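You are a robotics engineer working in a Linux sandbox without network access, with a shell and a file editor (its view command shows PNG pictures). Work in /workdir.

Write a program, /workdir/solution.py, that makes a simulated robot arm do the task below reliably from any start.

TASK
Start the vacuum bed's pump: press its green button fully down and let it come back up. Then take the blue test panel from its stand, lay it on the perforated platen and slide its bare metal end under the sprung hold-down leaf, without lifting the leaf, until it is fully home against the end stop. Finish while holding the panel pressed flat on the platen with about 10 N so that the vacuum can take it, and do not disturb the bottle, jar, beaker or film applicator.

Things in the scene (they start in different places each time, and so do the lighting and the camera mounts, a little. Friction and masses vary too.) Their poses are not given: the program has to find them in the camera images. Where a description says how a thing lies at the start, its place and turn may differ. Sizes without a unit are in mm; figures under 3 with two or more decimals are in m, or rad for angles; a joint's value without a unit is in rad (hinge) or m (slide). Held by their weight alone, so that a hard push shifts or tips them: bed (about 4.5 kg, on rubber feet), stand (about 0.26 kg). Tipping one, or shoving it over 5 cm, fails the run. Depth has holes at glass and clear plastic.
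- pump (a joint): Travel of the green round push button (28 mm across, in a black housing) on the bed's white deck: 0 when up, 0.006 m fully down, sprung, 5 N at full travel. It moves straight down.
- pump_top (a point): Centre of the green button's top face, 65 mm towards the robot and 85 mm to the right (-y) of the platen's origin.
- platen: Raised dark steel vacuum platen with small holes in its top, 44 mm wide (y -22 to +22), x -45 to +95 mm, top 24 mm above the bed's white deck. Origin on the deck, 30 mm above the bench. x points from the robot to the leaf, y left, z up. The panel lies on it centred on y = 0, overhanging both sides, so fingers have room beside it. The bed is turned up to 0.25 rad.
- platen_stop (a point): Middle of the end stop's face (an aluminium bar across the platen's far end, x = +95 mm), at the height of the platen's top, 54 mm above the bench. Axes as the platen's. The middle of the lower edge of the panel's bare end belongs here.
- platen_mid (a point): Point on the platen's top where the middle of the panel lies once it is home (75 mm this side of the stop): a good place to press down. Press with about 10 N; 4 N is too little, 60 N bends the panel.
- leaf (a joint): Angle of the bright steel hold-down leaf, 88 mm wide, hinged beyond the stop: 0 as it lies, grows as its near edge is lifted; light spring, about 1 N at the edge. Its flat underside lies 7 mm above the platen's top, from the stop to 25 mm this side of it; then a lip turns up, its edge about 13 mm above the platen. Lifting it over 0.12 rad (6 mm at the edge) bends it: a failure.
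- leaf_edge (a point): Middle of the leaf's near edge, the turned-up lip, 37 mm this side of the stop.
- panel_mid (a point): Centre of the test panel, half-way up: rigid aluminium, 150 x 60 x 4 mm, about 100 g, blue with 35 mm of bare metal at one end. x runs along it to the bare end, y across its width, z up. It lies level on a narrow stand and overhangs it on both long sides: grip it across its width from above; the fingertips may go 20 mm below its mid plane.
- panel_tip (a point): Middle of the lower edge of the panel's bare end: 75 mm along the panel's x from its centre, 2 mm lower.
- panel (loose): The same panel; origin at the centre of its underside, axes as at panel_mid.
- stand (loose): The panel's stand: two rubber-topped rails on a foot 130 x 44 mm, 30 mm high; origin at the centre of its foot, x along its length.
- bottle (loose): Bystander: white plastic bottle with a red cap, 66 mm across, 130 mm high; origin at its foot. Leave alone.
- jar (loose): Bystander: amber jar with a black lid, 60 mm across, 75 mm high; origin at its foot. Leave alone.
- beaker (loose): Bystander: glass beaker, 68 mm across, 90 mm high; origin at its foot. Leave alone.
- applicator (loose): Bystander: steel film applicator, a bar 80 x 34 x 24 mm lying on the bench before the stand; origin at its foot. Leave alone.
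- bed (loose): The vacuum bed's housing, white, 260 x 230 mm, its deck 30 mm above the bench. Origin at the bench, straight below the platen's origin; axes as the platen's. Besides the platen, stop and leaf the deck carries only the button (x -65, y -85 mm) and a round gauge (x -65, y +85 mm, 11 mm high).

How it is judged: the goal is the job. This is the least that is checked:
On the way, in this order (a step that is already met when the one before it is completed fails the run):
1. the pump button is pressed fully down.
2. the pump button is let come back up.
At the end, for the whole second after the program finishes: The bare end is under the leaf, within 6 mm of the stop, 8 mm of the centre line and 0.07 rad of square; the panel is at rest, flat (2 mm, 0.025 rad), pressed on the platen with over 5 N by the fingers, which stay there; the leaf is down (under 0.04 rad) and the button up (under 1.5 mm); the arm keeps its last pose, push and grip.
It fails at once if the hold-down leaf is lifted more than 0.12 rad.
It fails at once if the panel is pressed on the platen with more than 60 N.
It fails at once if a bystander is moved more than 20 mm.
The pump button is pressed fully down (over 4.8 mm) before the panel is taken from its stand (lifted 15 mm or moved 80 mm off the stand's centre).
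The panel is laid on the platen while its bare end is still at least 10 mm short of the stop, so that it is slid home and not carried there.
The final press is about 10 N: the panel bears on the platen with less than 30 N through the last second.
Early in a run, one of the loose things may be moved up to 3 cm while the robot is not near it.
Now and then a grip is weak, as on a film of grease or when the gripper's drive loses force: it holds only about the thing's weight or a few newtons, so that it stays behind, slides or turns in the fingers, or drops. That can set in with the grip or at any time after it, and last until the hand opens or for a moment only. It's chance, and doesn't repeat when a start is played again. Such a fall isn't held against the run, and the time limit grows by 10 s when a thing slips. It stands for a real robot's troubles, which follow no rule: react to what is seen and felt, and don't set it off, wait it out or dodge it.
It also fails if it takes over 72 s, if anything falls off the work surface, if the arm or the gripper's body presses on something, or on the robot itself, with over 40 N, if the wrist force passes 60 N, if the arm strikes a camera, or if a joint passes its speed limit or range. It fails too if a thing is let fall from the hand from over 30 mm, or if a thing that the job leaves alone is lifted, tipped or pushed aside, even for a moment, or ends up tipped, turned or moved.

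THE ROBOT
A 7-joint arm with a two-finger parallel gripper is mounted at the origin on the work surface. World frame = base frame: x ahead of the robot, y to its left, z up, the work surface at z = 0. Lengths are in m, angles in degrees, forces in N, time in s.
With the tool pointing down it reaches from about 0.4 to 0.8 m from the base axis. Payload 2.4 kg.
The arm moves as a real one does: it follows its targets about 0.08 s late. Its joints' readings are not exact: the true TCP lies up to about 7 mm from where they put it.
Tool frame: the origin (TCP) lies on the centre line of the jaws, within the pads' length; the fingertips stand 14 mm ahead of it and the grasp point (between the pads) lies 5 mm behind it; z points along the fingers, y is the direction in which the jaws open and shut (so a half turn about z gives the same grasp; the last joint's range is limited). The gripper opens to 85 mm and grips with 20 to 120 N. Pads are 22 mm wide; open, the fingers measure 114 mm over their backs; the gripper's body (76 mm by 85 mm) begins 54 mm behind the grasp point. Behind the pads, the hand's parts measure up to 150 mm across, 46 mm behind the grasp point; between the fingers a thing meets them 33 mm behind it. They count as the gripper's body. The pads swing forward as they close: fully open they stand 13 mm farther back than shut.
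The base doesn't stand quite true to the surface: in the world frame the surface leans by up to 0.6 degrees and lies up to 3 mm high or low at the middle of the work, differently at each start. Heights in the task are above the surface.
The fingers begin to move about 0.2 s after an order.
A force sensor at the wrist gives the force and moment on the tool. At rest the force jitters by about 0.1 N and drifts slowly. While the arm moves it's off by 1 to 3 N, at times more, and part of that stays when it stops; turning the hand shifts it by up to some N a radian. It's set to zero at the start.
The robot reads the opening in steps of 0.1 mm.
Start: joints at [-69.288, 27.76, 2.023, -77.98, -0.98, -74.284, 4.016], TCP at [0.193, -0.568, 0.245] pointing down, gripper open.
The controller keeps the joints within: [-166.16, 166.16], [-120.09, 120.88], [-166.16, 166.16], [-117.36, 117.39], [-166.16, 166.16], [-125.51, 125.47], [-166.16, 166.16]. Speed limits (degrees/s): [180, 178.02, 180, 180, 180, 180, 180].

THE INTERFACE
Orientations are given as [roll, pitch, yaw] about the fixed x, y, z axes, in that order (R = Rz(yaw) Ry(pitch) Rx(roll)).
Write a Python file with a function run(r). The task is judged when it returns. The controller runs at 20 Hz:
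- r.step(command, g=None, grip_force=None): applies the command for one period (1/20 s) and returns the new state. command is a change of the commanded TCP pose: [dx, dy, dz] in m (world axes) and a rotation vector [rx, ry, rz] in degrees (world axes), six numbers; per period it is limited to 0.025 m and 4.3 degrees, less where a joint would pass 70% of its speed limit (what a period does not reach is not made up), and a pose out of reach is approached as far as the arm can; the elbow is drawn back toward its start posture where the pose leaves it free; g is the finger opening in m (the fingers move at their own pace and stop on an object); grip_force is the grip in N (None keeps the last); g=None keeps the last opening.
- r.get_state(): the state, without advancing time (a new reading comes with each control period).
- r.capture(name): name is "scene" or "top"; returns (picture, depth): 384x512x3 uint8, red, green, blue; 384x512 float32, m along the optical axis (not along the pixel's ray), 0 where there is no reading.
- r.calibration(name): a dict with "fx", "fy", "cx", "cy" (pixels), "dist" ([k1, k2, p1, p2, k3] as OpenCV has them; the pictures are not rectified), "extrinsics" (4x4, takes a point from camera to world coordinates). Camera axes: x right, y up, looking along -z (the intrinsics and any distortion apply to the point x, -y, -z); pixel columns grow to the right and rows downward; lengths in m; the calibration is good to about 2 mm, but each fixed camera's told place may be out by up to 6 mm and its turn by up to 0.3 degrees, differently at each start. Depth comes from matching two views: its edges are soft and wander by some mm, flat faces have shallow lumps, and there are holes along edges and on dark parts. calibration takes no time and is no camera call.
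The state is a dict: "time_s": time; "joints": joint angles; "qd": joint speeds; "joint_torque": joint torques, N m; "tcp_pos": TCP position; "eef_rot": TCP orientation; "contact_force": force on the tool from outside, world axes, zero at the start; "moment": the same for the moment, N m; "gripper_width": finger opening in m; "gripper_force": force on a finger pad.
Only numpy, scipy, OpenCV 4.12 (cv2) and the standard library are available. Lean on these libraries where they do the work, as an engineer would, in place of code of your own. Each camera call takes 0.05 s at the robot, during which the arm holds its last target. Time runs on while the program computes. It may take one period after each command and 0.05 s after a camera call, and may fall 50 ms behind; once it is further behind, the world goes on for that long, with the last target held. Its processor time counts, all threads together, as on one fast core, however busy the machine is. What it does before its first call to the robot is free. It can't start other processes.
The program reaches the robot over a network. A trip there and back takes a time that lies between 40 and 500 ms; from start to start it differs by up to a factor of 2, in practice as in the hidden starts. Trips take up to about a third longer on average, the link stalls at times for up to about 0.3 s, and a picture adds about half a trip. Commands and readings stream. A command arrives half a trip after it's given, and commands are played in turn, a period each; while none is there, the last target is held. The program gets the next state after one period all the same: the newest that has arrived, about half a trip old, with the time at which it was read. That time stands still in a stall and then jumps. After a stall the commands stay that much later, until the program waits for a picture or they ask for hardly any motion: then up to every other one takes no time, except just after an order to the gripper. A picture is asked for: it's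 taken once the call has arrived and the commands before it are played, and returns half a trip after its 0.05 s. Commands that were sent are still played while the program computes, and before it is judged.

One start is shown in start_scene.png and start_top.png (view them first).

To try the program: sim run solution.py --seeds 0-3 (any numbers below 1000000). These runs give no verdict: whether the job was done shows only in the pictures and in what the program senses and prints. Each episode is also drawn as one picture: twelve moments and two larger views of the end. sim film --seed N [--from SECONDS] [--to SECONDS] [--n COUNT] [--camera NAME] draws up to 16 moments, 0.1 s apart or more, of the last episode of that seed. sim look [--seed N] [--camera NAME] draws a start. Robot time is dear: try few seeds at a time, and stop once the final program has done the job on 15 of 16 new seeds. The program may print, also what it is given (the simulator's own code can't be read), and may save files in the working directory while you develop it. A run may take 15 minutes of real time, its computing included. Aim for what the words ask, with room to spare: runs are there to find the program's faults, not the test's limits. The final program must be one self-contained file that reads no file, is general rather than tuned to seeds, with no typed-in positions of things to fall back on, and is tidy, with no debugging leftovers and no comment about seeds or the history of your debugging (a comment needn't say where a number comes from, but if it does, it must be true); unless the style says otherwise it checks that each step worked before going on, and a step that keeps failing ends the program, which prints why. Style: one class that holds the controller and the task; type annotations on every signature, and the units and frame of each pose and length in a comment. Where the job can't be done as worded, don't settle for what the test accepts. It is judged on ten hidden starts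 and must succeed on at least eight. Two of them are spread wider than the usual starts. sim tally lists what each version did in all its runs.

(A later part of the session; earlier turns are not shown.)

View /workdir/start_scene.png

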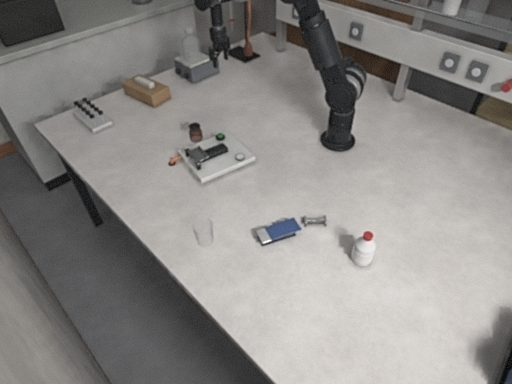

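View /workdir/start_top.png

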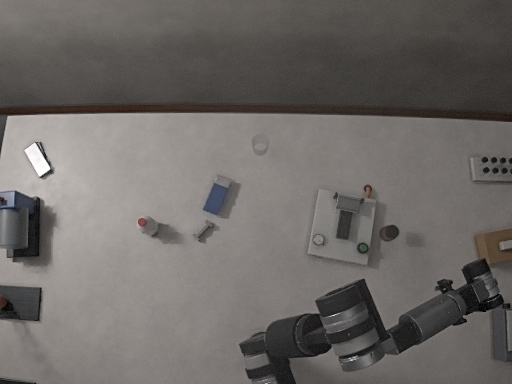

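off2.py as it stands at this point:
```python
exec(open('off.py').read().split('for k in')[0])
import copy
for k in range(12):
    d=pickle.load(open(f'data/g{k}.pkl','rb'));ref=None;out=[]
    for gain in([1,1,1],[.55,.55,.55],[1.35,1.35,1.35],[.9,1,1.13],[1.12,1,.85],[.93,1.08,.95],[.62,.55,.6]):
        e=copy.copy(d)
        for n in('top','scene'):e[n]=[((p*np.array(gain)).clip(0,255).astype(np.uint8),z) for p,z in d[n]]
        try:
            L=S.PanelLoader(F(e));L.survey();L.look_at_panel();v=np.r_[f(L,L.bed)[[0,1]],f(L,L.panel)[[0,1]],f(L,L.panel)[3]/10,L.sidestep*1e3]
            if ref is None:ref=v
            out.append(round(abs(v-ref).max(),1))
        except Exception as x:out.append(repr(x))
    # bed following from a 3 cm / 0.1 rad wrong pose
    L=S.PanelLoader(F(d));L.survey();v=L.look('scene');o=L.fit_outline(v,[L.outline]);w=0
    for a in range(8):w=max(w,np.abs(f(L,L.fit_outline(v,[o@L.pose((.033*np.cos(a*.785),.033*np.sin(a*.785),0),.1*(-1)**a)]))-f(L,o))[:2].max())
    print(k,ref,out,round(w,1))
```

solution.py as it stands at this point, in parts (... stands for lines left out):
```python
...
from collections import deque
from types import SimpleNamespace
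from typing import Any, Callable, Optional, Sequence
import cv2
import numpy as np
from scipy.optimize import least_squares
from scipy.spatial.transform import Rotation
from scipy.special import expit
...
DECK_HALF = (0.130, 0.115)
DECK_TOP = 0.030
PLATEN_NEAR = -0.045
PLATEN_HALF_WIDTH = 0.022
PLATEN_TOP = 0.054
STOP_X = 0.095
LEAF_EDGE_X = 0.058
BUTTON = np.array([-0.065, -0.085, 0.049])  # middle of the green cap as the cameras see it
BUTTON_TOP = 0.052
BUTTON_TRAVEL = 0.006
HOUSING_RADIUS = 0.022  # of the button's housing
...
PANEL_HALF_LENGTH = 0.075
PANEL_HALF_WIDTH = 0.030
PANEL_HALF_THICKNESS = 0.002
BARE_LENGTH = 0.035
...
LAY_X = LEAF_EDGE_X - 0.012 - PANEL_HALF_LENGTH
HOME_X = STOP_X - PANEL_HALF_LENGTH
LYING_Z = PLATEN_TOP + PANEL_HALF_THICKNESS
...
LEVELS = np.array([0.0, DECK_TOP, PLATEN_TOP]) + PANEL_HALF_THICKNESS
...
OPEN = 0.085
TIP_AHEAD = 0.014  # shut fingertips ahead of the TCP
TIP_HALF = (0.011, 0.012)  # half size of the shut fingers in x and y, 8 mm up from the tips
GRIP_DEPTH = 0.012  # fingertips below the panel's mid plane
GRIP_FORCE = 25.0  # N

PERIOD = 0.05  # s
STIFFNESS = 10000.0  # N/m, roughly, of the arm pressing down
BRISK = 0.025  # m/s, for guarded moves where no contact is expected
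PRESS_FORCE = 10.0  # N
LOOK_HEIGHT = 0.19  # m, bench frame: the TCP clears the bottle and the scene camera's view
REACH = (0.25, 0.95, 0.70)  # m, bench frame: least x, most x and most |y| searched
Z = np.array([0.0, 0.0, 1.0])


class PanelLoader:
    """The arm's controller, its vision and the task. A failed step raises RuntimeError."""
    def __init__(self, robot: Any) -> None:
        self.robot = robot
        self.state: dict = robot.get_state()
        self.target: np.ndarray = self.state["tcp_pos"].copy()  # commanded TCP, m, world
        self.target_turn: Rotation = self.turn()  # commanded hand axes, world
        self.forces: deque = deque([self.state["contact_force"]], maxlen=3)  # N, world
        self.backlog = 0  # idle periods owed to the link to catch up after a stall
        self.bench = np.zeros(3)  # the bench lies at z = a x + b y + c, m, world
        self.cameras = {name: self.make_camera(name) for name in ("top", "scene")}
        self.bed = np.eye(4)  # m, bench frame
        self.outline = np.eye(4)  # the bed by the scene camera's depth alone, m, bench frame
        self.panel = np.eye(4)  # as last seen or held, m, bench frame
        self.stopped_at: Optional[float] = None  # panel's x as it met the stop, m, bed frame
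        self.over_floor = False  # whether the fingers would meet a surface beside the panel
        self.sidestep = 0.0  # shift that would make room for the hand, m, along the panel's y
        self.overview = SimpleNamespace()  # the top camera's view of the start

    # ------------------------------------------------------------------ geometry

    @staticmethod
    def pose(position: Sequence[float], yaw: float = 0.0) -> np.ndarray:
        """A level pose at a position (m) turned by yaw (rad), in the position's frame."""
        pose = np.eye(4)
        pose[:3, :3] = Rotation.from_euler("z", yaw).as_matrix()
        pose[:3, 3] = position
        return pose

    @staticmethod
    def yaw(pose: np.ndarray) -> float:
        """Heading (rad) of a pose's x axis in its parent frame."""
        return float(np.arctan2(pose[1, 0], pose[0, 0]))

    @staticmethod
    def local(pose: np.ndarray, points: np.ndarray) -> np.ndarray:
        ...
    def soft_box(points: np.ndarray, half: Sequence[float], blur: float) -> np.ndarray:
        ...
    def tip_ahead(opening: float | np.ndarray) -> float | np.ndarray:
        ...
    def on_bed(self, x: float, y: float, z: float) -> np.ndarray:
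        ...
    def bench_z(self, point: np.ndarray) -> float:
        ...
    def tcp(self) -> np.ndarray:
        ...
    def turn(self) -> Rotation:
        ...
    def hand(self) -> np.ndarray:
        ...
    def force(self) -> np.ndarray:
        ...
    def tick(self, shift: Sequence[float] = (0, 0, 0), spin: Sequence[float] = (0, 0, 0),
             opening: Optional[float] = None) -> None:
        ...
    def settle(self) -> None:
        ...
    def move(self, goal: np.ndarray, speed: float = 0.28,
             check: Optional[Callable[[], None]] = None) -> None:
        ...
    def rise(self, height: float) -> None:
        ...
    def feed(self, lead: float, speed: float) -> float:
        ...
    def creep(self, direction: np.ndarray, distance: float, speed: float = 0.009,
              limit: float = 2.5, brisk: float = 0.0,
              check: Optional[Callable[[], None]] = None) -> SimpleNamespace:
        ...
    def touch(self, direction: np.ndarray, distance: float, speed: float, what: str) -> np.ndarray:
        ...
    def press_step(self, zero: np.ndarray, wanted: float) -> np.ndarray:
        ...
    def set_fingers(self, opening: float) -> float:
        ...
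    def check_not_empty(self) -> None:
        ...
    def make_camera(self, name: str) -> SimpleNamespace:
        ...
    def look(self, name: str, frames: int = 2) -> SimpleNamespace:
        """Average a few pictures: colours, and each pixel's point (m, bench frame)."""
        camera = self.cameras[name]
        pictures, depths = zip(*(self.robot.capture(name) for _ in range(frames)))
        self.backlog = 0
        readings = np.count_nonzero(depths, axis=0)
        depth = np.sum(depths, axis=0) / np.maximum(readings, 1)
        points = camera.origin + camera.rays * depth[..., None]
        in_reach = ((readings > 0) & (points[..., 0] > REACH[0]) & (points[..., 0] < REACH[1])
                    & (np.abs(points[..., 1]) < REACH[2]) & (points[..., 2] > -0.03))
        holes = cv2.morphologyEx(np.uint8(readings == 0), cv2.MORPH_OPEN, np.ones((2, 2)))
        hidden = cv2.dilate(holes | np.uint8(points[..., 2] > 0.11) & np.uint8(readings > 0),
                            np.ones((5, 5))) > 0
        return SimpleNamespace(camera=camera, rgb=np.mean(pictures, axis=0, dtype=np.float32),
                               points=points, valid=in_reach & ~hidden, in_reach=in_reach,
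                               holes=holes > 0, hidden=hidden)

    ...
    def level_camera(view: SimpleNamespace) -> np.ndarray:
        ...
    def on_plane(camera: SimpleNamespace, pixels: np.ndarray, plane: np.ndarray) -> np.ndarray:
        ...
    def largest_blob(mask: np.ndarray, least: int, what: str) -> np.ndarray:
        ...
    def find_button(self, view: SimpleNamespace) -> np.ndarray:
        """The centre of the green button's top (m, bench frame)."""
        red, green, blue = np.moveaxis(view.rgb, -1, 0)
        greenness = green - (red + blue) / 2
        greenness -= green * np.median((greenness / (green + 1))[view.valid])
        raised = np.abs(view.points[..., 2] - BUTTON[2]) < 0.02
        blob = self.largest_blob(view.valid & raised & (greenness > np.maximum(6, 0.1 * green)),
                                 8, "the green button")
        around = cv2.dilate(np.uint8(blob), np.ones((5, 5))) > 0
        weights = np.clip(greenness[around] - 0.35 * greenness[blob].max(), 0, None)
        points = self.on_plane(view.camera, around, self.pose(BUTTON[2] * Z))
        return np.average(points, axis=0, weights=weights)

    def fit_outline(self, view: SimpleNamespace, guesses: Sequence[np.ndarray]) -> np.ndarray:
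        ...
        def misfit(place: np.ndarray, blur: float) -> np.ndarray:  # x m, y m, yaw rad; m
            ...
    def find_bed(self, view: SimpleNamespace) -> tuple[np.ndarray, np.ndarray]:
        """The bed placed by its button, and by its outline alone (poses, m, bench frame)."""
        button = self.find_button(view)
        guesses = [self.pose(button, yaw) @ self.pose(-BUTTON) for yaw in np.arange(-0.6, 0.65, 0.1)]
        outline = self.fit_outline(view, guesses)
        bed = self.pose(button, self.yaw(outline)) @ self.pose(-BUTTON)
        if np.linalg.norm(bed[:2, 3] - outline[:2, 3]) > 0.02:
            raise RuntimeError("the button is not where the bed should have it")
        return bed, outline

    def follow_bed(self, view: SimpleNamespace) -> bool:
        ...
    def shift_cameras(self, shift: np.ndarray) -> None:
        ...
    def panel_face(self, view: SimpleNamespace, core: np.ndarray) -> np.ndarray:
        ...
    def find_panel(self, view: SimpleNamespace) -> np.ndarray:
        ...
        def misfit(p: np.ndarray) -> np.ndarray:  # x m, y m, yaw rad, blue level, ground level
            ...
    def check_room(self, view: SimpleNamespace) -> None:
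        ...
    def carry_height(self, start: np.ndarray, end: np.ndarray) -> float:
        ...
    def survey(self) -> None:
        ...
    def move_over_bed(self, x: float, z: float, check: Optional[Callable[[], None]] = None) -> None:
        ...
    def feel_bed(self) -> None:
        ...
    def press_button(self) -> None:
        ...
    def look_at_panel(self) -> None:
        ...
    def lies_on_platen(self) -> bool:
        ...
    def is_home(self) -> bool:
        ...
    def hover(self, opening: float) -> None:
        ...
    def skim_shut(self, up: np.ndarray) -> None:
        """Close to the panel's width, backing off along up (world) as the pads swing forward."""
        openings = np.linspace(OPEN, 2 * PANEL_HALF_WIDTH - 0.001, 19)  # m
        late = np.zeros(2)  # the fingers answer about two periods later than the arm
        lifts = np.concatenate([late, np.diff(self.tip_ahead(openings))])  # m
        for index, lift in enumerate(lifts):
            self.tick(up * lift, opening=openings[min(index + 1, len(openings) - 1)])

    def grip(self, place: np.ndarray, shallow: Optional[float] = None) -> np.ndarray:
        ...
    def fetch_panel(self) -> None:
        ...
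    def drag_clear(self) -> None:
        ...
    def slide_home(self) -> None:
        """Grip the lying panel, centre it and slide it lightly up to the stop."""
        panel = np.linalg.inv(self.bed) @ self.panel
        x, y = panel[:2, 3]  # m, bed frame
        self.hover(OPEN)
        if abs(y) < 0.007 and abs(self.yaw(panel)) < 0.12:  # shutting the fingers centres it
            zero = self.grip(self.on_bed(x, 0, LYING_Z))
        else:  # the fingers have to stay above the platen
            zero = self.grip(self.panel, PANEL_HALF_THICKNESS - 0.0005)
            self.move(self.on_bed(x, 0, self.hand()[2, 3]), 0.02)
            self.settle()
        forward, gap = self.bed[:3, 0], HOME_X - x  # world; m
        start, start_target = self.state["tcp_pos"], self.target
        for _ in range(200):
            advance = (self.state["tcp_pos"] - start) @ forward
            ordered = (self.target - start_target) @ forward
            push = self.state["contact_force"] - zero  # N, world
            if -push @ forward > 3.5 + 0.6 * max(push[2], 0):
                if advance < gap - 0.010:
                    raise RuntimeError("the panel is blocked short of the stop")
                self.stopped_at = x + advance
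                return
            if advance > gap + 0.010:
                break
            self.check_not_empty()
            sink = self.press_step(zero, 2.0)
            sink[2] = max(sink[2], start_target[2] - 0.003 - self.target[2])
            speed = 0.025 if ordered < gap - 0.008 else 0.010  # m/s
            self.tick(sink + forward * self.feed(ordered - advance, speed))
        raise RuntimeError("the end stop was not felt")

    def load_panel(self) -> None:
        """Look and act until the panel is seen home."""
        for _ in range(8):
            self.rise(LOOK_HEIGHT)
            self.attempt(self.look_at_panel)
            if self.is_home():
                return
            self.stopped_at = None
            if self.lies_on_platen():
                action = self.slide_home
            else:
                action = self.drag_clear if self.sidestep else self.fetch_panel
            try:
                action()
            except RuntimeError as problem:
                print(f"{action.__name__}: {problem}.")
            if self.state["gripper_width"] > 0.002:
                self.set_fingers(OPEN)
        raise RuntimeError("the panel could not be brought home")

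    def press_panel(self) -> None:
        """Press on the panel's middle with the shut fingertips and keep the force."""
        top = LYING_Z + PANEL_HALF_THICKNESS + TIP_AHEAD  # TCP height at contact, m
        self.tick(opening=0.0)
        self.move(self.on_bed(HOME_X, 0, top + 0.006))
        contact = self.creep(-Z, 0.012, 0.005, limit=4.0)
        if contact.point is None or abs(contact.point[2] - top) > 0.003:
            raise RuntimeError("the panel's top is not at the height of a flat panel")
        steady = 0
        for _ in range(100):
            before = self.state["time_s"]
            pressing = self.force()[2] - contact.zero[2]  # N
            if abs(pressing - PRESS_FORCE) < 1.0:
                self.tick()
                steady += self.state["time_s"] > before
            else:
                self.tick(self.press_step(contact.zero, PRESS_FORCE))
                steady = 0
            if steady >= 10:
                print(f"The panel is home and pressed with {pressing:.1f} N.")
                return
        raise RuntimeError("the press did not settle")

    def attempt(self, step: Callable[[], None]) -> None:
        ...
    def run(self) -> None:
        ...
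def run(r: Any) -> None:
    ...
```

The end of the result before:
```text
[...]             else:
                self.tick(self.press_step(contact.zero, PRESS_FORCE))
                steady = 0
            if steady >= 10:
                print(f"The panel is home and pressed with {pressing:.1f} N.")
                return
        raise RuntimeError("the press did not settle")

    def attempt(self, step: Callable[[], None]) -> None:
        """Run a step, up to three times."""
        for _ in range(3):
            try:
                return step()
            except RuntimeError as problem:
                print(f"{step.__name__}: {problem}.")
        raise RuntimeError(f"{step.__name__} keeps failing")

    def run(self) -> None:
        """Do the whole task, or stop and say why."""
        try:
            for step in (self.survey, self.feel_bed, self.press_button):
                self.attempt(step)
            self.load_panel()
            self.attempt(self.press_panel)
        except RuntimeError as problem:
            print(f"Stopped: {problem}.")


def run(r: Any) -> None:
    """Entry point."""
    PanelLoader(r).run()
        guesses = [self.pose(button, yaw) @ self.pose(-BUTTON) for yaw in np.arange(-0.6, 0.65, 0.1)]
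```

```bash
cd /workdir; python3 - <<'E'
s=open('solution.py').read()
def rep(a,b):
    global s
    assert s.count(a)==1,a
    s=s.replace(a,b)
a=s.index("        hidden = cv2.dilate(holes");b=s.index("    @staticmethod\n    def level_camera")
s=s[:a]+'''        tall = (readings > 0) & (points[..., 2] > 0.11)  # the arm, mostly
        hidden = cv2.dilate(holes | np.uint8(tall), np.ones((5, 5))) > 0
        rgb = np.mean(pictures, axis=0, dtype=np.float32)
        bench_colour = np.median(rgb[in_reach][::7], axis=0)
        rgb *= 150 / bench_colour  # whatever the light, the bench is to look mid grey
        return SimpleNamespace(camera=camera, rgb=rgb, points=points, in_reach=in_reach,
                               valid=in_reach & ~hidden, holes=holes > 0, hidden=hidden)

'''+s[b:]
rep('''        greenness -= green * np.median((greenness / (green + 1))[view.valid])
''','')
rep('''        guesses = [self.pose(button, yaw) @ self.pose(-BUTTON) for yaw in np.arange(-0.6, 0.65, 0.1)]
''','''        yaws = np.linspace(-0.6, 0.6, 13)  # rad
        guesses = [self.pose(button, yaw) @ self.pose(-BUTTON) for yaw in yaws]
''')
rep('''        forward, gap = self.bed[:3, 0], HOME_X - x  # world; m
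''','''        for _ in range(6):  # the pads press the panel down as they close: ease that off
            self.tick(np.maximum(self.press_step(zero, 3.0), 0))
        forward, gap = self.bed[:3, 0], HOME_X - x  # world; m
''')
rep('''            if self.is_home():
                return
''','''            if self.is_home():
                x, y, _ = self.local(self.bed, self.panel[:3, 3]) * 1e3  # mm, bed frame
                print(f"The panel is home: seen {HOME_X * 1e3 - x:.1f} mm from the stop, "
                      f"{y:.1f} mm off centre and "
                      f"{self.yaw(self.panel) - self.yaw(self.bed):.3f} rad off square.")
                return
''')
rep('print(f"The panel is home and pressed with {pressing:.1f} N.")','print(f"The panel is held flat with {pressing:.1f} N.")')
rep('''        openings = np.linspace(OPEN, 2 * PANEL_HALF_WIDTH - 0.001, 19)  # m
''','''        openings = np.linspace(OPEN, 2 * PANEL_HALF_WIDTH - 0.001, 19)  # m
''')
rep("LOOK_HEIGHT = 0.19  # m, bench frame: the TCP clears the bottle and the scene camera's view","LOOK_HEIGHT = 0.19  # TCP, m, bench frame: above the bottle and out of the scene camera's way")
rep('''        """Average a few pictures: colours, and each pixel's point (m, bench frame)."""''','''        """Average a few pictures: colours, each pixel's point (m, bench frame) and masks."""''')
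rep('''        self.panel = np.eye(4)  # as last seen or held, m, bench frame''','''        self.panel = np.eye(4)  # as last seen or laid, m, bench frame''')
open('solution.py','w').write(s)
E
python3 off2.py | sed 's/np.float64//g'; sed -n 258,505p solution.py
```

```text
0 [ 562.   122.3  562.9 -199.2   14.9    0. ] [(0.0), (0.0), (0.1), (0.1), (0.1), (0.2), (0.0)] 0.0
1 [ 424.4 -162.7  593.7  248.6   23.9    0. ] [(0.0), (0.1), (0.2), (0.1), (0.1), (0.1), (0.1)] 0.0
2 [ 537.5  192.2  633.4 -123.5  -34.4    0. ] [(0.0), (0.1), (0.1), (0.0), (0.0), (0.1), (0.1)] 0.0
3 [ 553.9  220.2  565.5 -217.     0.4    0. ] [(0.0), (0.1), (0.0), (0.1), (0.1), (0.1), (0.1)] 0.0
4 [ 478.6 -121.6  619.7   86.5  -35.     0. ] [(0.0), (0.0), (0.5), (0.2), (0.1), (0.0), (0.0)] 0.0
5 [ 480.8 -265.   492.   156.5  -13.5    0. ] [(0.0), (0.0), (0.0), (0.1), (0.0), (0.0), (0.1)] 0.0
6 [ 490.7  263.   548.3 -139.2   19.8    0. ] [(0.0), (0.1), (0.1), (0.1), (0.1), (0.1), (0.2)] 0.0
7 [ 433.  -142.3  591.3  107.5   -3.2    0. ] [(0.0), (0.2), (0.1), (0.1), (0.1), (0.1), (0.1)] 0.0
8 [ 431.2  308.2  549.3 -106.6   24.9    0. ] [(0.0), (0.1), (0.1), (0.1), (0.0), (0.0), (0.0)] 0.0
9 [ 484.3 -178.4  618.9   70.1  -22.5    0. ] [(0.0), (0.1), (0.2), (0.1), (0.1), (0.1), (0.1)] 0.0
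10 [ 499.9  137.7  487.1 -291.8  -19.8    0. ] [(0.0), (0.1), (0.3), (0.1), (0.1), (0.1), (0.2)] 0.0
11 [ 563.3  103.2  616.  -186.   -53.7    0. ] [(0.0), (0.1), (0.5), (0.0), (0.1), (0.0), (0.0)] 0.0
            before = self.state
            self.tick()
            if self.state["time_s"] > max(before["time_s"], ordered + 0.4):
                moved = abs(self.state["gripper_width"] - before["gripper_width"])
                still = still + 1 if moved < 0.0003 else 0
            if still >= 2:
                break
        return self.state["gripper_width"]

    def check_not_empty(self) -> None:
        """Fail if the fingers have shut on nothing."""
        if self.state["gripper_width"] < 0.002:
            raise RuntimeError("the panel has slipped out of the fingers")

    # ------------------------------------------------------------------ vision

    def make_camera(self, name: str) -> SimpleNamespace:
        """A camera's origin (m) and pixel rays (per m of depth), in the world frame as told."""
        cal = self.robot.calibration(name)
        matrix = np.array([[cal["fx"], 0, cal["cx"]], [0, cal["fy"], cal["cy"]], [0, 0, 1]])
        pixels = np.stack(np.meshgrid(np.arange(512.0), np.arange(384.0)), axis=-1)
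        flat = cv2.undistortPoints(pixels.reshape(-1, 1, 2), matrix, np.asarray(cal["dist"]))
        rays = np.dstack([flat.reshape(384, 512, 2) * (1, -1), -np.ones((384, 512))])
        mount = np.asarray(cal["extrinsics"])
        return SimpleNamespace(origin=mount[:3, 3].copy(), rays=rays @ mount[:3, :3].T)

    def look(self, name: str, frames: int = 2) -> SimpleNamespace:
        """Average a few pictures: colours, each pixel's point (m, bench frame) and masks."""
        camera = self.cameras[name]
        pictures, depths = zip(*(self.robot.capture(name) for _ in range(frames)))
        self.backlog = 0
        readings = np.count_nonzero(depths, axis=0)
        depth = np.sum(depths, axis=0) / np.maximum(readings, 1)
        points = camera.origin + camera.rays * depth[..., None]
        in_reach = ((readings > 0) & (points[..., 0] > REACH[0]) & (points[..., 0] < REACH[1])
                    & (np.abs(points[..., 1]) < REACH[2]) & (points[..., 2] > -0.03))
        holes = cv2.morphologyEx(np.uint8(readings == 0), cv2.MORPH_OPEN, np.ones((2, 2)))
        tall = (readings > 0) & (points[..., 2] > 0.11)  # the arm, mostly
        hidden = cv2.dilate(holes | np.uint8(tall), np.ones((5, 5))) > 0
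        rgb = np.mean(pictures, axis=0, dtype=np.float32)
        bench_colour = np.median(rgb[in_reach][::7], axis=0)
        rgb *= 150 / bench_colour  # whatever the light, the bench is to look mid grey
        return SimpleNamespace(camera=camera, rgb=rgb, points=points, in_reach=in_reach,
                               valid=in_reach & ~hidden, holes=holes > 0, hidden=hidden)

    @staticmethod
    def level_camera(view: SimpleNamespace) -> np.ndarray:
        """Fit the bench, z = a x + b y + c (m, world), and measure the camera's z from it."""
        points = view.points[view.valid][::5]
        terms = np.column_stack([points[:, :2], np.ones(len(points))])
        plane = np.array([0.0, 0.0, np.median(points[:, 2])])
        for band in (0.015, 0.008, 0.008):  # m
            near = np.abs(points[:, 2] - terms @ plane) < band
            plane = np.linalg.lstsq(terms[near], points[near, 2], rcond=None)[0]
        view.camera.rays[..., 2] -= view.camera.rays[..., :2] @ plane[:2]
        for points in (view.camera.origin, view.points):
            points[..., 2] -= points[..., :2] @ plane[:2] + plane[2]
        return plane

    @staticmethod
    def on_plane(camera: SimpleNamespace, pixels: np.ndarray, plane: np.ndarray) -> np.ndarray:
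        """Where the masked pixels' rays meet the xy plane of a pose (m, bench frame)."""
        rays, normal = camera.rays[pixels], plane[:3, 2]
        depth = (plane[:3, 3] - camera.origin) @ normal / (rays @ normal)
        return camera.origin + rays * depth[:, None]

    @staticmethod
    def largest_blob(mask: np.ndarray, least: int, what: str) -> np.ndarray:
        """The largest connected part of a mask, which must have at least so many pixels."""
        _, labels, stats, _ = cv2.connectedComponentsWithStats(np.uint8(mask))
        areas = stats[1:, cv2.CC_STAT_AREA]
        if areas.max(initial=0) < least:
            raise RuntimeError(f"cannot see {what}")
        return labels == 1 + areas.argmax()

    def find_button(self, view: SimpleNamespace) -> np.ndarray:
        """The centre of the green button's top (m, bench frame)."""
        red, green, blue = np.moveaxis(view.rgb, -1, 0)
        greenness = green - (red + blue) / 2
        raised = np.abs(view.points[..., 2] - BUTTON[2]) < 0.02
        blob = self.largest_blob(view.valid & raised & (greenness > np.maximum(6, 0.1 * green)),
                                 8, "the green button")
        around = cv2.dilate(np.uint8(blob), np.ones((5, 5))) > 0
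        weights = np.clip(greenness[around] - 0.35 * greenness[blob].max(), 0, None)
        points = self.on_plane(view.camera, around, self.pose(BUTTON[2] * Z))
        return np.average(points, axis=0, weights=weights)

    def fit_outline(self, view: SimpleNamespace, guesses: Sequence[np.ndarray]) -> np.ndarray:
        """The bed's pose from its outline in depth, from the best guess (m, bench frame)."""
        centre = np.mean([guess[:2, 3] for guess in guesses], axis=0)
        near = np.linalg.norm(view.points[..., :2] - centre, axis=-1) < 0.23
        points = view.points[view.valid & near]
        if len(points) < 2000:
            raise RuntimeError("cannot see enough of the bed")
        heights = np.minimum(points[:, 2], DECK_TOP)

        def misfit(place: np.ndarray, blur: float) -> np.ndarray:  # x m, y m, yaw rad; m
            inside = self.local(self.pose((*place[:2], 0), place[2]), points)
            return DECK_TOP * self.soft_box(inside, DECK_HALF, blur) - heights

        place = min((np.array([*guess[:2, 3], self.yaw(guess)]) for guess in guesses),
                    key=lambda start: np.abs(misfit(start, 0.003)).sum())
        for blur, loss in ((0.008, "soft_l1"), (0.003, "cauchy")):
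            place = least_squares(misfit, place, args=(blur,), loss=loss, f_scale=0.006,
                                  x_scale=(1, 1, 8), ftol=1e-4).x
        if np.mean(np.abs(misfit(place, 0.003)) > 0.015) > 0.2:
            raise RuntimeError("the bed's outline does not fit")
        return self.pose((*place[:2], 0), place[2])

    def find_bed(self, view: SimpleNamespace) -> tuple[np.ndarray, np.ndarray]:
        """The bed placed by its button, and by its outline alone (poses, m, bench frame)."""
        button = self.find_button(view)
        yaws = np.linspace(-0.6, 0.6, 13)  # rad
        guesses = [self.pose(button, yaw) @ self.pose(-BUTTON) for yaw in yaws]
        outline = self.fit_outline(view, guesses)
        bed = self.pose(button, self.yaw(outline)) @ self.pose(-BUTTON)
        if np.linalg.norm(bed[:2, 3] - outline[:2, 3]) > 0.02:
            raise RuntimeError("the button is not where the bed should have it")
        return bed, outline

    def follow_bed(self, view: SimpleNamespace) -> bool:
        """Whether the scene camera's view shows the bed shifted; if so, its pose follows."""
        try:
            outline = self.fit_outline(view, [self.outline])
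        except RuntimeError as problem:
            print(f"Keeping the bed's last pose: {problem}.")
            return False
        shift = np.linalg.norm(outline[:2, 3] - self.outline[:2, 3])  # m
        if shift < 0.003:
            return False
        print(f"The bed has been moved by {shift * 1e3:.0f} mm.")
        self.bed = outline @ np.linalg.inv(self.outline) @ self.bed
        self.outline = outline
        try:
            yaw = self.yaw(self.fit_outline(self.look("top", 3), [self.bed]))  # truer from above
            if abs(yaw - self.yaw(self.bed)) < 0.05:
                self.bed = self.pose(self.bed[:3, 3], yaw)
        except RuntimeError as problem:
            print(f"Taking the bed's turn from the scene camera: {problem}.")
        return True

    def shift_cameras(self, shift: np.ndarray) -> None:
        """Correct the cameras, and the bed that they placed, by a shift (m, bench frame)."""
        self.bed[:3, 3] += shift
        self.outline[:3, 3] += shift
        for camera in self.cameras.values():
            camera.origin += shift

    def panel_face(self, view: SimpleNamespace, core: np.ndarray) -> np.ndarray:
        """A pose (m, bench frame) on the face with these pixels, x along it either way."""
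        points = view.points[core & view.in_reach]
        if len(points) < 30:
            raise RuntimeError("cannot see enough of the panel")
        centre = points.mean(axis=0)
        along = np.linalg.svd((points - centre)[:, :2], full_matrices=False)[2][0]
        plane = self.pose(centre, np.arctan2(along[1], along[0]))
        inside = self.local(plane, points)
        slopes = np.linalg.lstsq(inside[:, :2], inside[:, 2], rcond=None)[0]
        level = min(LEVELS + PANEL_HALF_THICKNESS, key=lambda z: abs(z - centre[2]))  # m
        off_level = abs(level - centre[2])
        # Small slopes are the depth's own unevenness, the more surely at a level's height.
        slopes *= np.abs(slopes) > (0.2 if off_level < 0.004 else 0.09, 0.25)
        tilt = Rotation.from_euler("YX", np.arctan(slopes) * (-1, 1))
        plane[:3, :3] = plane[:3, :3] @ tilt.as_matrix()
        if not slopes.any() and off_level < 0.005:
            plane[2, 3] = level
        return plane

    def find_panel(self, view: SimpleNamespace) -> np.ndarray:
        """The panel's pose (m, bench frame), from a rectangle fitted to its blue part."""
        blueness = view.rgb[..., 2] - view.rgb[..., 0]
        blue = (blueness > 12) & (blueness > 0.22 * view.rgb[..., 2])
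        blob = self.largest_blob(blue & view.in_reach, 80, "the blue panel")
        blob = cv2.morphologyEx(np.uint8(blob), cv2.MORPH_CLOSE, np.ones((3, 3))) > 0
        level = np.percentile(blueness[blob], 85)
        plane = self.panel_face(view, blob & (cv2.blur(blueness, (3, 3)) > 0.72 * level))
        if plane[:2, 0] @ self.panel[:2, 0] < 0:
            plane = plane @ self.pose((0, 0, 0), np.pi)

        pixels = (cv2.dilate(np.uint8(blob), np.ones((25, 25))) > 0) & ~view.hidden
        points, values = self.on_plane(view.camera, pixels, plane), blueness[pixels]
        seen = np.ones(len(points), bool)
        if abs(plane[2, 3] - LYING_Z) < 0.008:  # the leaf may hide the far end
            seen = self.local(self.bed, points)[:, 0] < LEAF_EDGE_X - 0.025
        inside, values = self.local(plane, points[seen]), values[seen]
        half = (PANEL_HALF_LENGTH - BARE_LENGTH / 2, PANEL_HALF_WIDTH)  # m

        def misfit(p: np.ndarray) -> np.ndarray:  # x m, y m, yaw rad, blue level, ground level
            box = self.soft_box(self.local(self.pose((*p[:2], 0), p[2]), inside), half, 0.0055)
            return p[4] + (p[3] - p[4]) * box - values

        fit = least_squares(misfit, [0, 0, 0, level, 0], x_scale=(1, 1, 20, 1e4, 1e4), ftol=1e-5)
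        if np.sum(fit.fun ** 2) > 0.25 * level ** 2 * blob.sum():
            raise RuntimeError("the blue patch is not shaped like the panel")
        middle = plane @ self.pose((*fit.x[:2], 0), fit.x[2])

        # The bare end carries on in the blue part's plane. Where depth cannot tell the two
        # ends apart, the panel is taken to point the nearer way to how it last did.
        inside = self.local(middle, points)
        off_plane = np.abs(self.local(middle, view.points[pixels])[:, 2])
        ends = [(np.abs(inside[:, 0] - side * PANEL_HALF_LENGTH) < 0.010)
                & (np.abs(inside[:, 1]) < 0.020) for side in (1, -1)]
        if all(end.any() for end in ends):
            ahead, behind = (np.median(off_plane[end]) for end in ends)
            if ahead > 0.015 and behind < 0.005:
                middle = middle @ self.pose((0, 0, 0), np.pi)
        return middle @ self.pose((BARE_LENGTH / 2, 0, -PANEL_HALF_THICKNESS))

    def check_room(self, view: SimpleNamespace) -> None:
        """Note what lies beside the panel, where the open hand has to go."""
        x, y, z = self.local(self.panel, view.points[view.valid]).T  # m, panel frame
        beside = (np.abs(x) < 0.018) & (np.abs(y) > 0.038) & (np.abs(y) < 0.080)
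        fingers = beside & (np.abs(y) < 0.058)
        self.over_floor = bool(np.sum(z[fingers] > -0.012) > 0.35 * fingers.sum())
        hand_underside = 0.010 + 3 * np.maximum(np.abs(y) - 0.064, 0)  # m: it widens upwards
        in_the_way = y[beside & (z > hand_underside) & (z < 0.08)]
        self.sidestep = 0.0
        if abs(self.panel[2, 1]) > 0.3:  # it leans on something with one long edge
            self.sidestep = -0.05 * np.sign(self.panel[2, 1])
        elif len(in_the_way) > 4:
            side = 1 if np.mean(in_the_way > 0) > 0.5 else -1
            wall = np.percentile(np.abs(in_the_way[side * in_the_way > 0]), 10)  # m
            self.sidestep = -side * (0.088 - wall)

    def carry_height(self, start: np.ndarray, end: np.ndarray) -> float:
        """A TCP height that clears all that stands between two points (m, bench frame)."""
        view = self.overview
        glass = self.on_plane(view.camera, view.holes, self.pose(0.09 * Z))  # beaker's height
        points = np.vstack([view.points[view.in_reach & (view.points[..., 2] > 0.07)], glass])
        points = points[(points[:, 2] < 0.15)]
        way = self.pose((start + end) / 2 * (1, 1, 0), np.arctan2(*(end - start)[1::-1]))
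        half = (np.linalg.norm((end - start)[:2]) / 2 + 0.05, 0.11)  # m
        tops = points[self.soft_box(self.local(way, points), half, 0.001) > 0.5, 2]
        return max(start[2], 0.07, np.percentile(tops, 95) if len(tops) > 10 else 0) + 0.027

    # ------------------------------------------------------------------ task steps

    def survey(self) -> None:
        """Level both cameras on the bench and make them agree on where the bed is."""
        self.cameras = {name: self.make_camera(name) for name in self.cameras}
        self.overview, scene = self.look("top"), self.look("scene")
        self.bench = (self.level_camera(self.overview) + self.level_camera(scene)) / 2
        self.bed, self.outline = self.find_bed(scene)
        try:
            from_above = self.find_bed(self.overview)[0]
        except RuntimeError as problem:
            print(f"Placing the bed by the scene camera alone: {problem}.")
            return
```

```bash
cd /workdir; sed -i "s/The centre of the green button's top (m, bench frame)/The middle of the button's green cap (m, bench frame)/" solution.py; sim run solution.py --seeds 100-103; sim run solution.py --seeds 104-107
```

```text
seed 100: ran (50.3 s, 0.06 s of it while the program computed)
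  peaks (forces smoothed over 0.04 s; joint_speed as a share of its limit): {'wrist_N': 21.65, 'joint_speed': 0.34}
  printed:
    The bed has been moved by 21 mm.
    The panel is home: seen -0.7 mm from the stop, -0.1 mm off centre and -0.012 rad off square.
    The panel is held flat with 9.6 N.
seed 101: ran (51.68 s, 0.1 s of it while the program computed)
  peaks (forces smoothed over 0.04 s; joint_speed as a share of its limit): {'wrist_N': 16.54, 'joint_speed': 0.27}
  printed:
    The bed has been moved by 23 mm.
    The panel is home: seen -0.2 mm from the stop, -1.1 mm off centre and 0.031 rad off square.
    The panel is held flat with 9.0 N.
seed 102: ran (48.8 s, 0.05 s of it while the program computed)
  peaks (forces smoothed over 0.04 s; joint_speed as a share of its limit): {'wrist_N': 17.28, 'joint_speed': 0.23}
  printed:
    The bed has been moved by 24 mm.
    The panel is home: seen -2.3 mm from the stop, -2.1 mm off centre and -0.005 rad off square.
    The panel is held flat with 9.4 N.
seed 103: ran (50.58 s, 0.05 s of it while the program computed)
  peaks (forces smoothed over 0.04 s; joint_speed as a share of its limit): {'wrist_N': 19.24, 'joint_speed': 0.36}
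  printed:
    The bed has been moved by 18 mm.
    The panel is home: seen 0.2 mm from the stop, -0.3 mm off centre and 0.034 rad off square.
    The panel is held flat with 10.7 N.
seed 100 drawn, picture: /workdir/pics/film_41_100.png
seed 101 drawn, picture: /workdir/pics/film_41_101.png
seed 102 drawn, picture: /workdir/pics/film_41_102.png
seed 103 drawn, picture: /workdir/pics/film_41_103.png
4 run
seed 104: ran (47.75 s, 0.14 s of it while the program computed)
  peaks (forces smoothed over 0.04 s; joint_speed as a share of its limit): {'wrist_N': 25.68, 'joint_speed': 0.29}
  printed:
    The bed has been moved by 26 mm.
    The panel is home: seen -0.6 mm from the stop, -1.1 mm off centre and 0.005 rad off square.
    The panel is held flat with 9.9 N.
seed 105: ran (48.64 s, 0.05 s of it while the program computed)
  peaks (forces smoothed over 0.04 s; joint_speed as a share of its limit): {'wrist_N': 19.8, 'joint_speed': 0.31}
  printed:
    The bed has been moved by 25 mm.
    The panel is home: seen 0.3 mm from the stop, -0.6 mm off centre and -0.003 rad off square.
    The panel is held flat with 10.0 N.
seed 106: ran (48.53 s, 0.05 s of it while the program computed)
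  peaks (forces smoothed over 0.04 s; joint_speed as a share of its limit): {'wrist_N': 20.64, 'joint_speed': 0.19}
  printed:
    The bed has been moved by 28 mm.
    The panel is home: seen 2.6 mm from the stop, -1.1 mm off centre and 0.021 rad off square.
    The panel is held flat with 9.2 N.
seed 107: ran (51.77 s, 0.05 s of it while the program computed)
  peaks (forces smoothed over 0.04 s; joint_speed as a share of its limit): {'wrist_N': 19.24, 'joint_speed': 0.47}
  printed:
    The bed has been moved by 27 mm.
    The panel is home: seen -0.6 mm from the stop, -1.0 mm off centre and 0.006 rad off square.
    The panel is held flat with 10.2 N.
seed 104 drawn, picture: /workdir/pics/film_45_104.png
seed 105 drawn, picture: /workdir/pics/film_45_105.png
seed 106 drawn, picture: /workdir/pics/film_45_106.png
seed 107 drawn, picture: /workdir/pics/film_45_107.png
4 run
```

View /workdir/pics/film_41_103.png

```bash
cd /workdir; sim run solution.py --seeds 108-111; sim run solution.py --seeds 112-115
```

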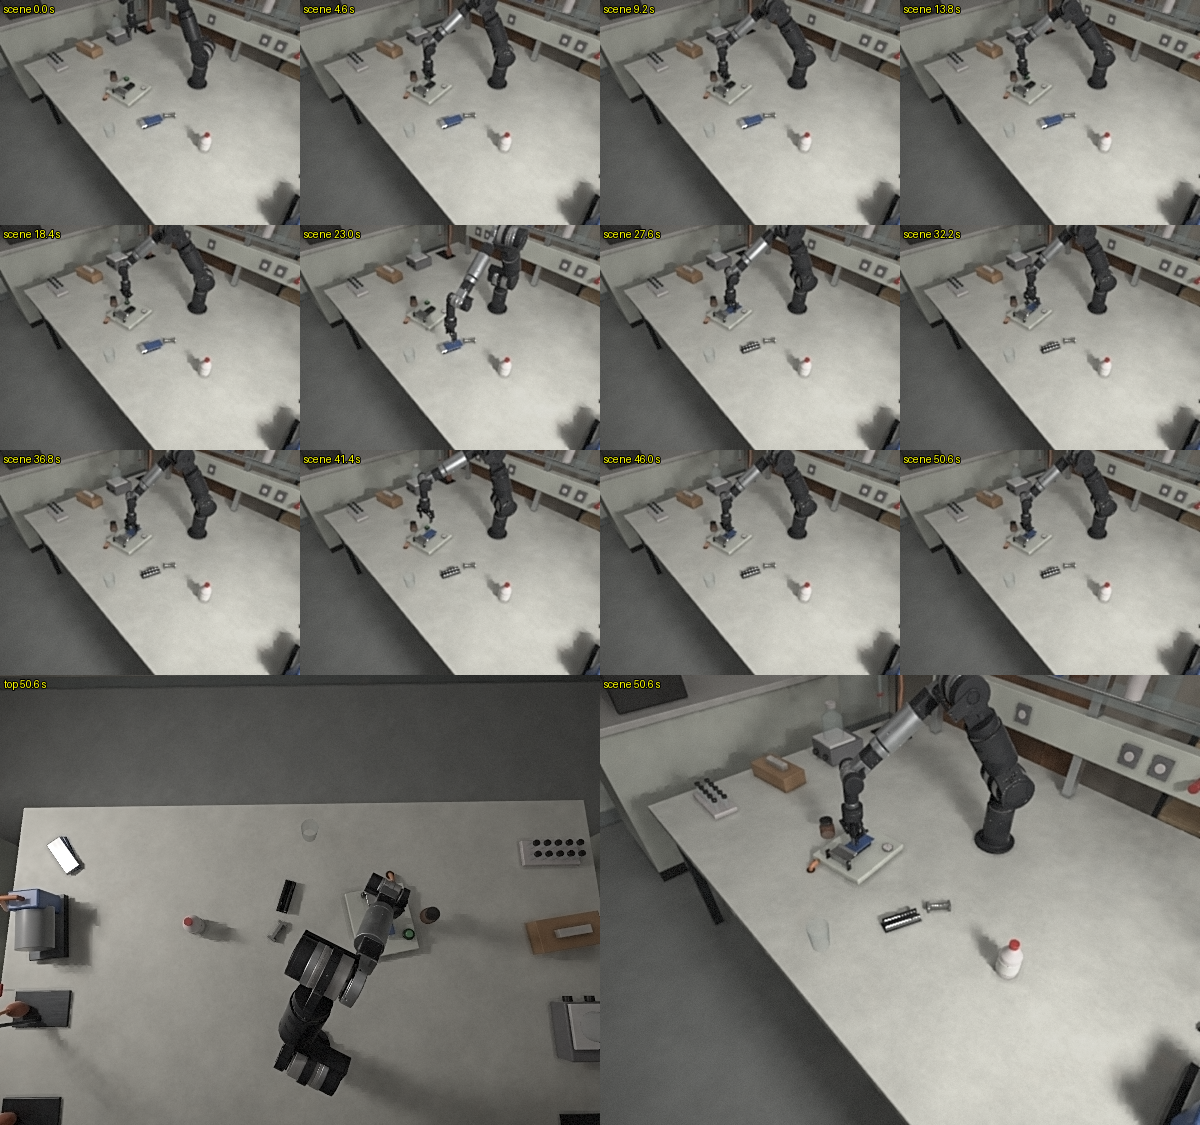

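```text
seed 108: ran (46.19 s, 0.05 s of it while the program computed)
  peaks (forces smoothed over 0.04 s; joint_speed as a share of its limit): {'wrist_N': 17.95, 'joint_speed': 0.25}
  printed:
    The bed has been moved by 23 mm.
    The panel is home: seen 0.4 mm from the stop, -3.1 mm off centre and -0.009 rad off square.
    The panel is held flat with 9.9 N.
seed 109: ran (46.78 s, 0.12 s of it while the program computed)
  peaks (forces smoothed over 0.04 s; joint_speed as a share of its limit): {'wrist_N': 19.77, 'joint_speed': 0.24}
  printed:
    The bed has been moved by 16 mm.
    The panel is home: seen 0.6 mm from the stop, -1.2 mm off centre and 0.006 rad off square.
    The panel is held flat with 9.9 N.
seed 110: ran (47.65 s, 0.16 s of it while the program computed)
  peaks (forces smoothed over 0.04 s; joint_speed as a share of its limit): {'wrist_N': 20.0, 'joint_speed': 0.22}
  printed:
    The bed has been moved by 25 mm.
    The bed has been moved by 5 mm.
    The bed has been moved by 5 mm.
    The panel is home: seen 0.9 mm from the stop, -0.8 mm off centre and 0.007 rad off square.
    The panel is held flat with 10.3 N.
seed 111: ran (47.57 s, 0.07 s of it while the program computed)
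  peaks (forces smoothed over 0.04 s; joint_speed as a share of its limit): {'wrist_N': 18.26, 'joint_speed': 0.21}
  printed:
    The bed has been moved by 30 mm.
    The panel is home: seen 1.1 mm from the stop, -1.8 mm off centre and 0.006 rad off square.
    The panel is held flat with 9.5 N.
seed 108 drawn, picture: /workdir/pics/film_49_108.png
seed 109 drawn, picture: /workdir/pics/film_49_109.png
seed 110 drawn, picture: /workdir/pics/film_49_110.png
seed 111 drawn, picture: /workdir/pics/film_49_111.png
4 run
seed 112: ran (47.06 s, 0.1 s of it while the program computed)
  peaks (forces smoothed over 0.04 s; joint_speed as a share of its limit): {'wrist_N': 20.84, 'joint_speed': 0.28}
  printed:
    The bed has been moved by 15 mm.
    The panel is home: seen -2.2 mm from the stop, -4.1 mm off centre and -0.014 rad off square.
    The panel is held flat with 9.7 N.
seed 113: ran (48.13 s)
  peaks (forces smoothed over 0.04 s; joint_speed as a share of its limit): {'wrist_N': 17.12, 'joint_speed': 0.19}
  printed:
    The bed has been moved by 17 mm.
    The panel is home: seen 0.4 mm from the stop, -1.4 mm off centre and 0.002 rad off square.
    The panel is held flat with 9.5 N.
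seed 114: ran (43.56 s, 0.12 s of it while the program computed)
  peaks (forces smoothed over 0.04 s; joint_speed as a share of its limit): {'wrist_N': 16.16, 'joint_speed': 0.33}
  printed:
    The bed has been moved by 28 mm.
    The panel is home: seen -0.0 mm from the stop, -1.0 mm off centre and 0.052 rad off square.
    The panel is held flat with 9.1 N.
seed 115: ran (45.02 s)
  peaks (forces smoothed over 0.04 s; joint_speed as a share of its limit): {'wrist_N': 15.68, 'joint_speed': 0.4}
  printed:
    The bed has been moved by 26 mm.
    The panel is home: seen 0.3 mm from the stop, -0.9 mm off centre and 0.029 rad off square.
    The panel is held flat with 9.2 N.
seed 112 drawn, picture: /workdir/pics/film_53_112.png
seed 113 drawn, picture: /workdir/pics/film_53_113.png
seed 114 drawn, picture: /workdir/pics/film_53_114.png
seed 115 drawn, picture: /workdir/pics/film_53_115.png
4 run
```

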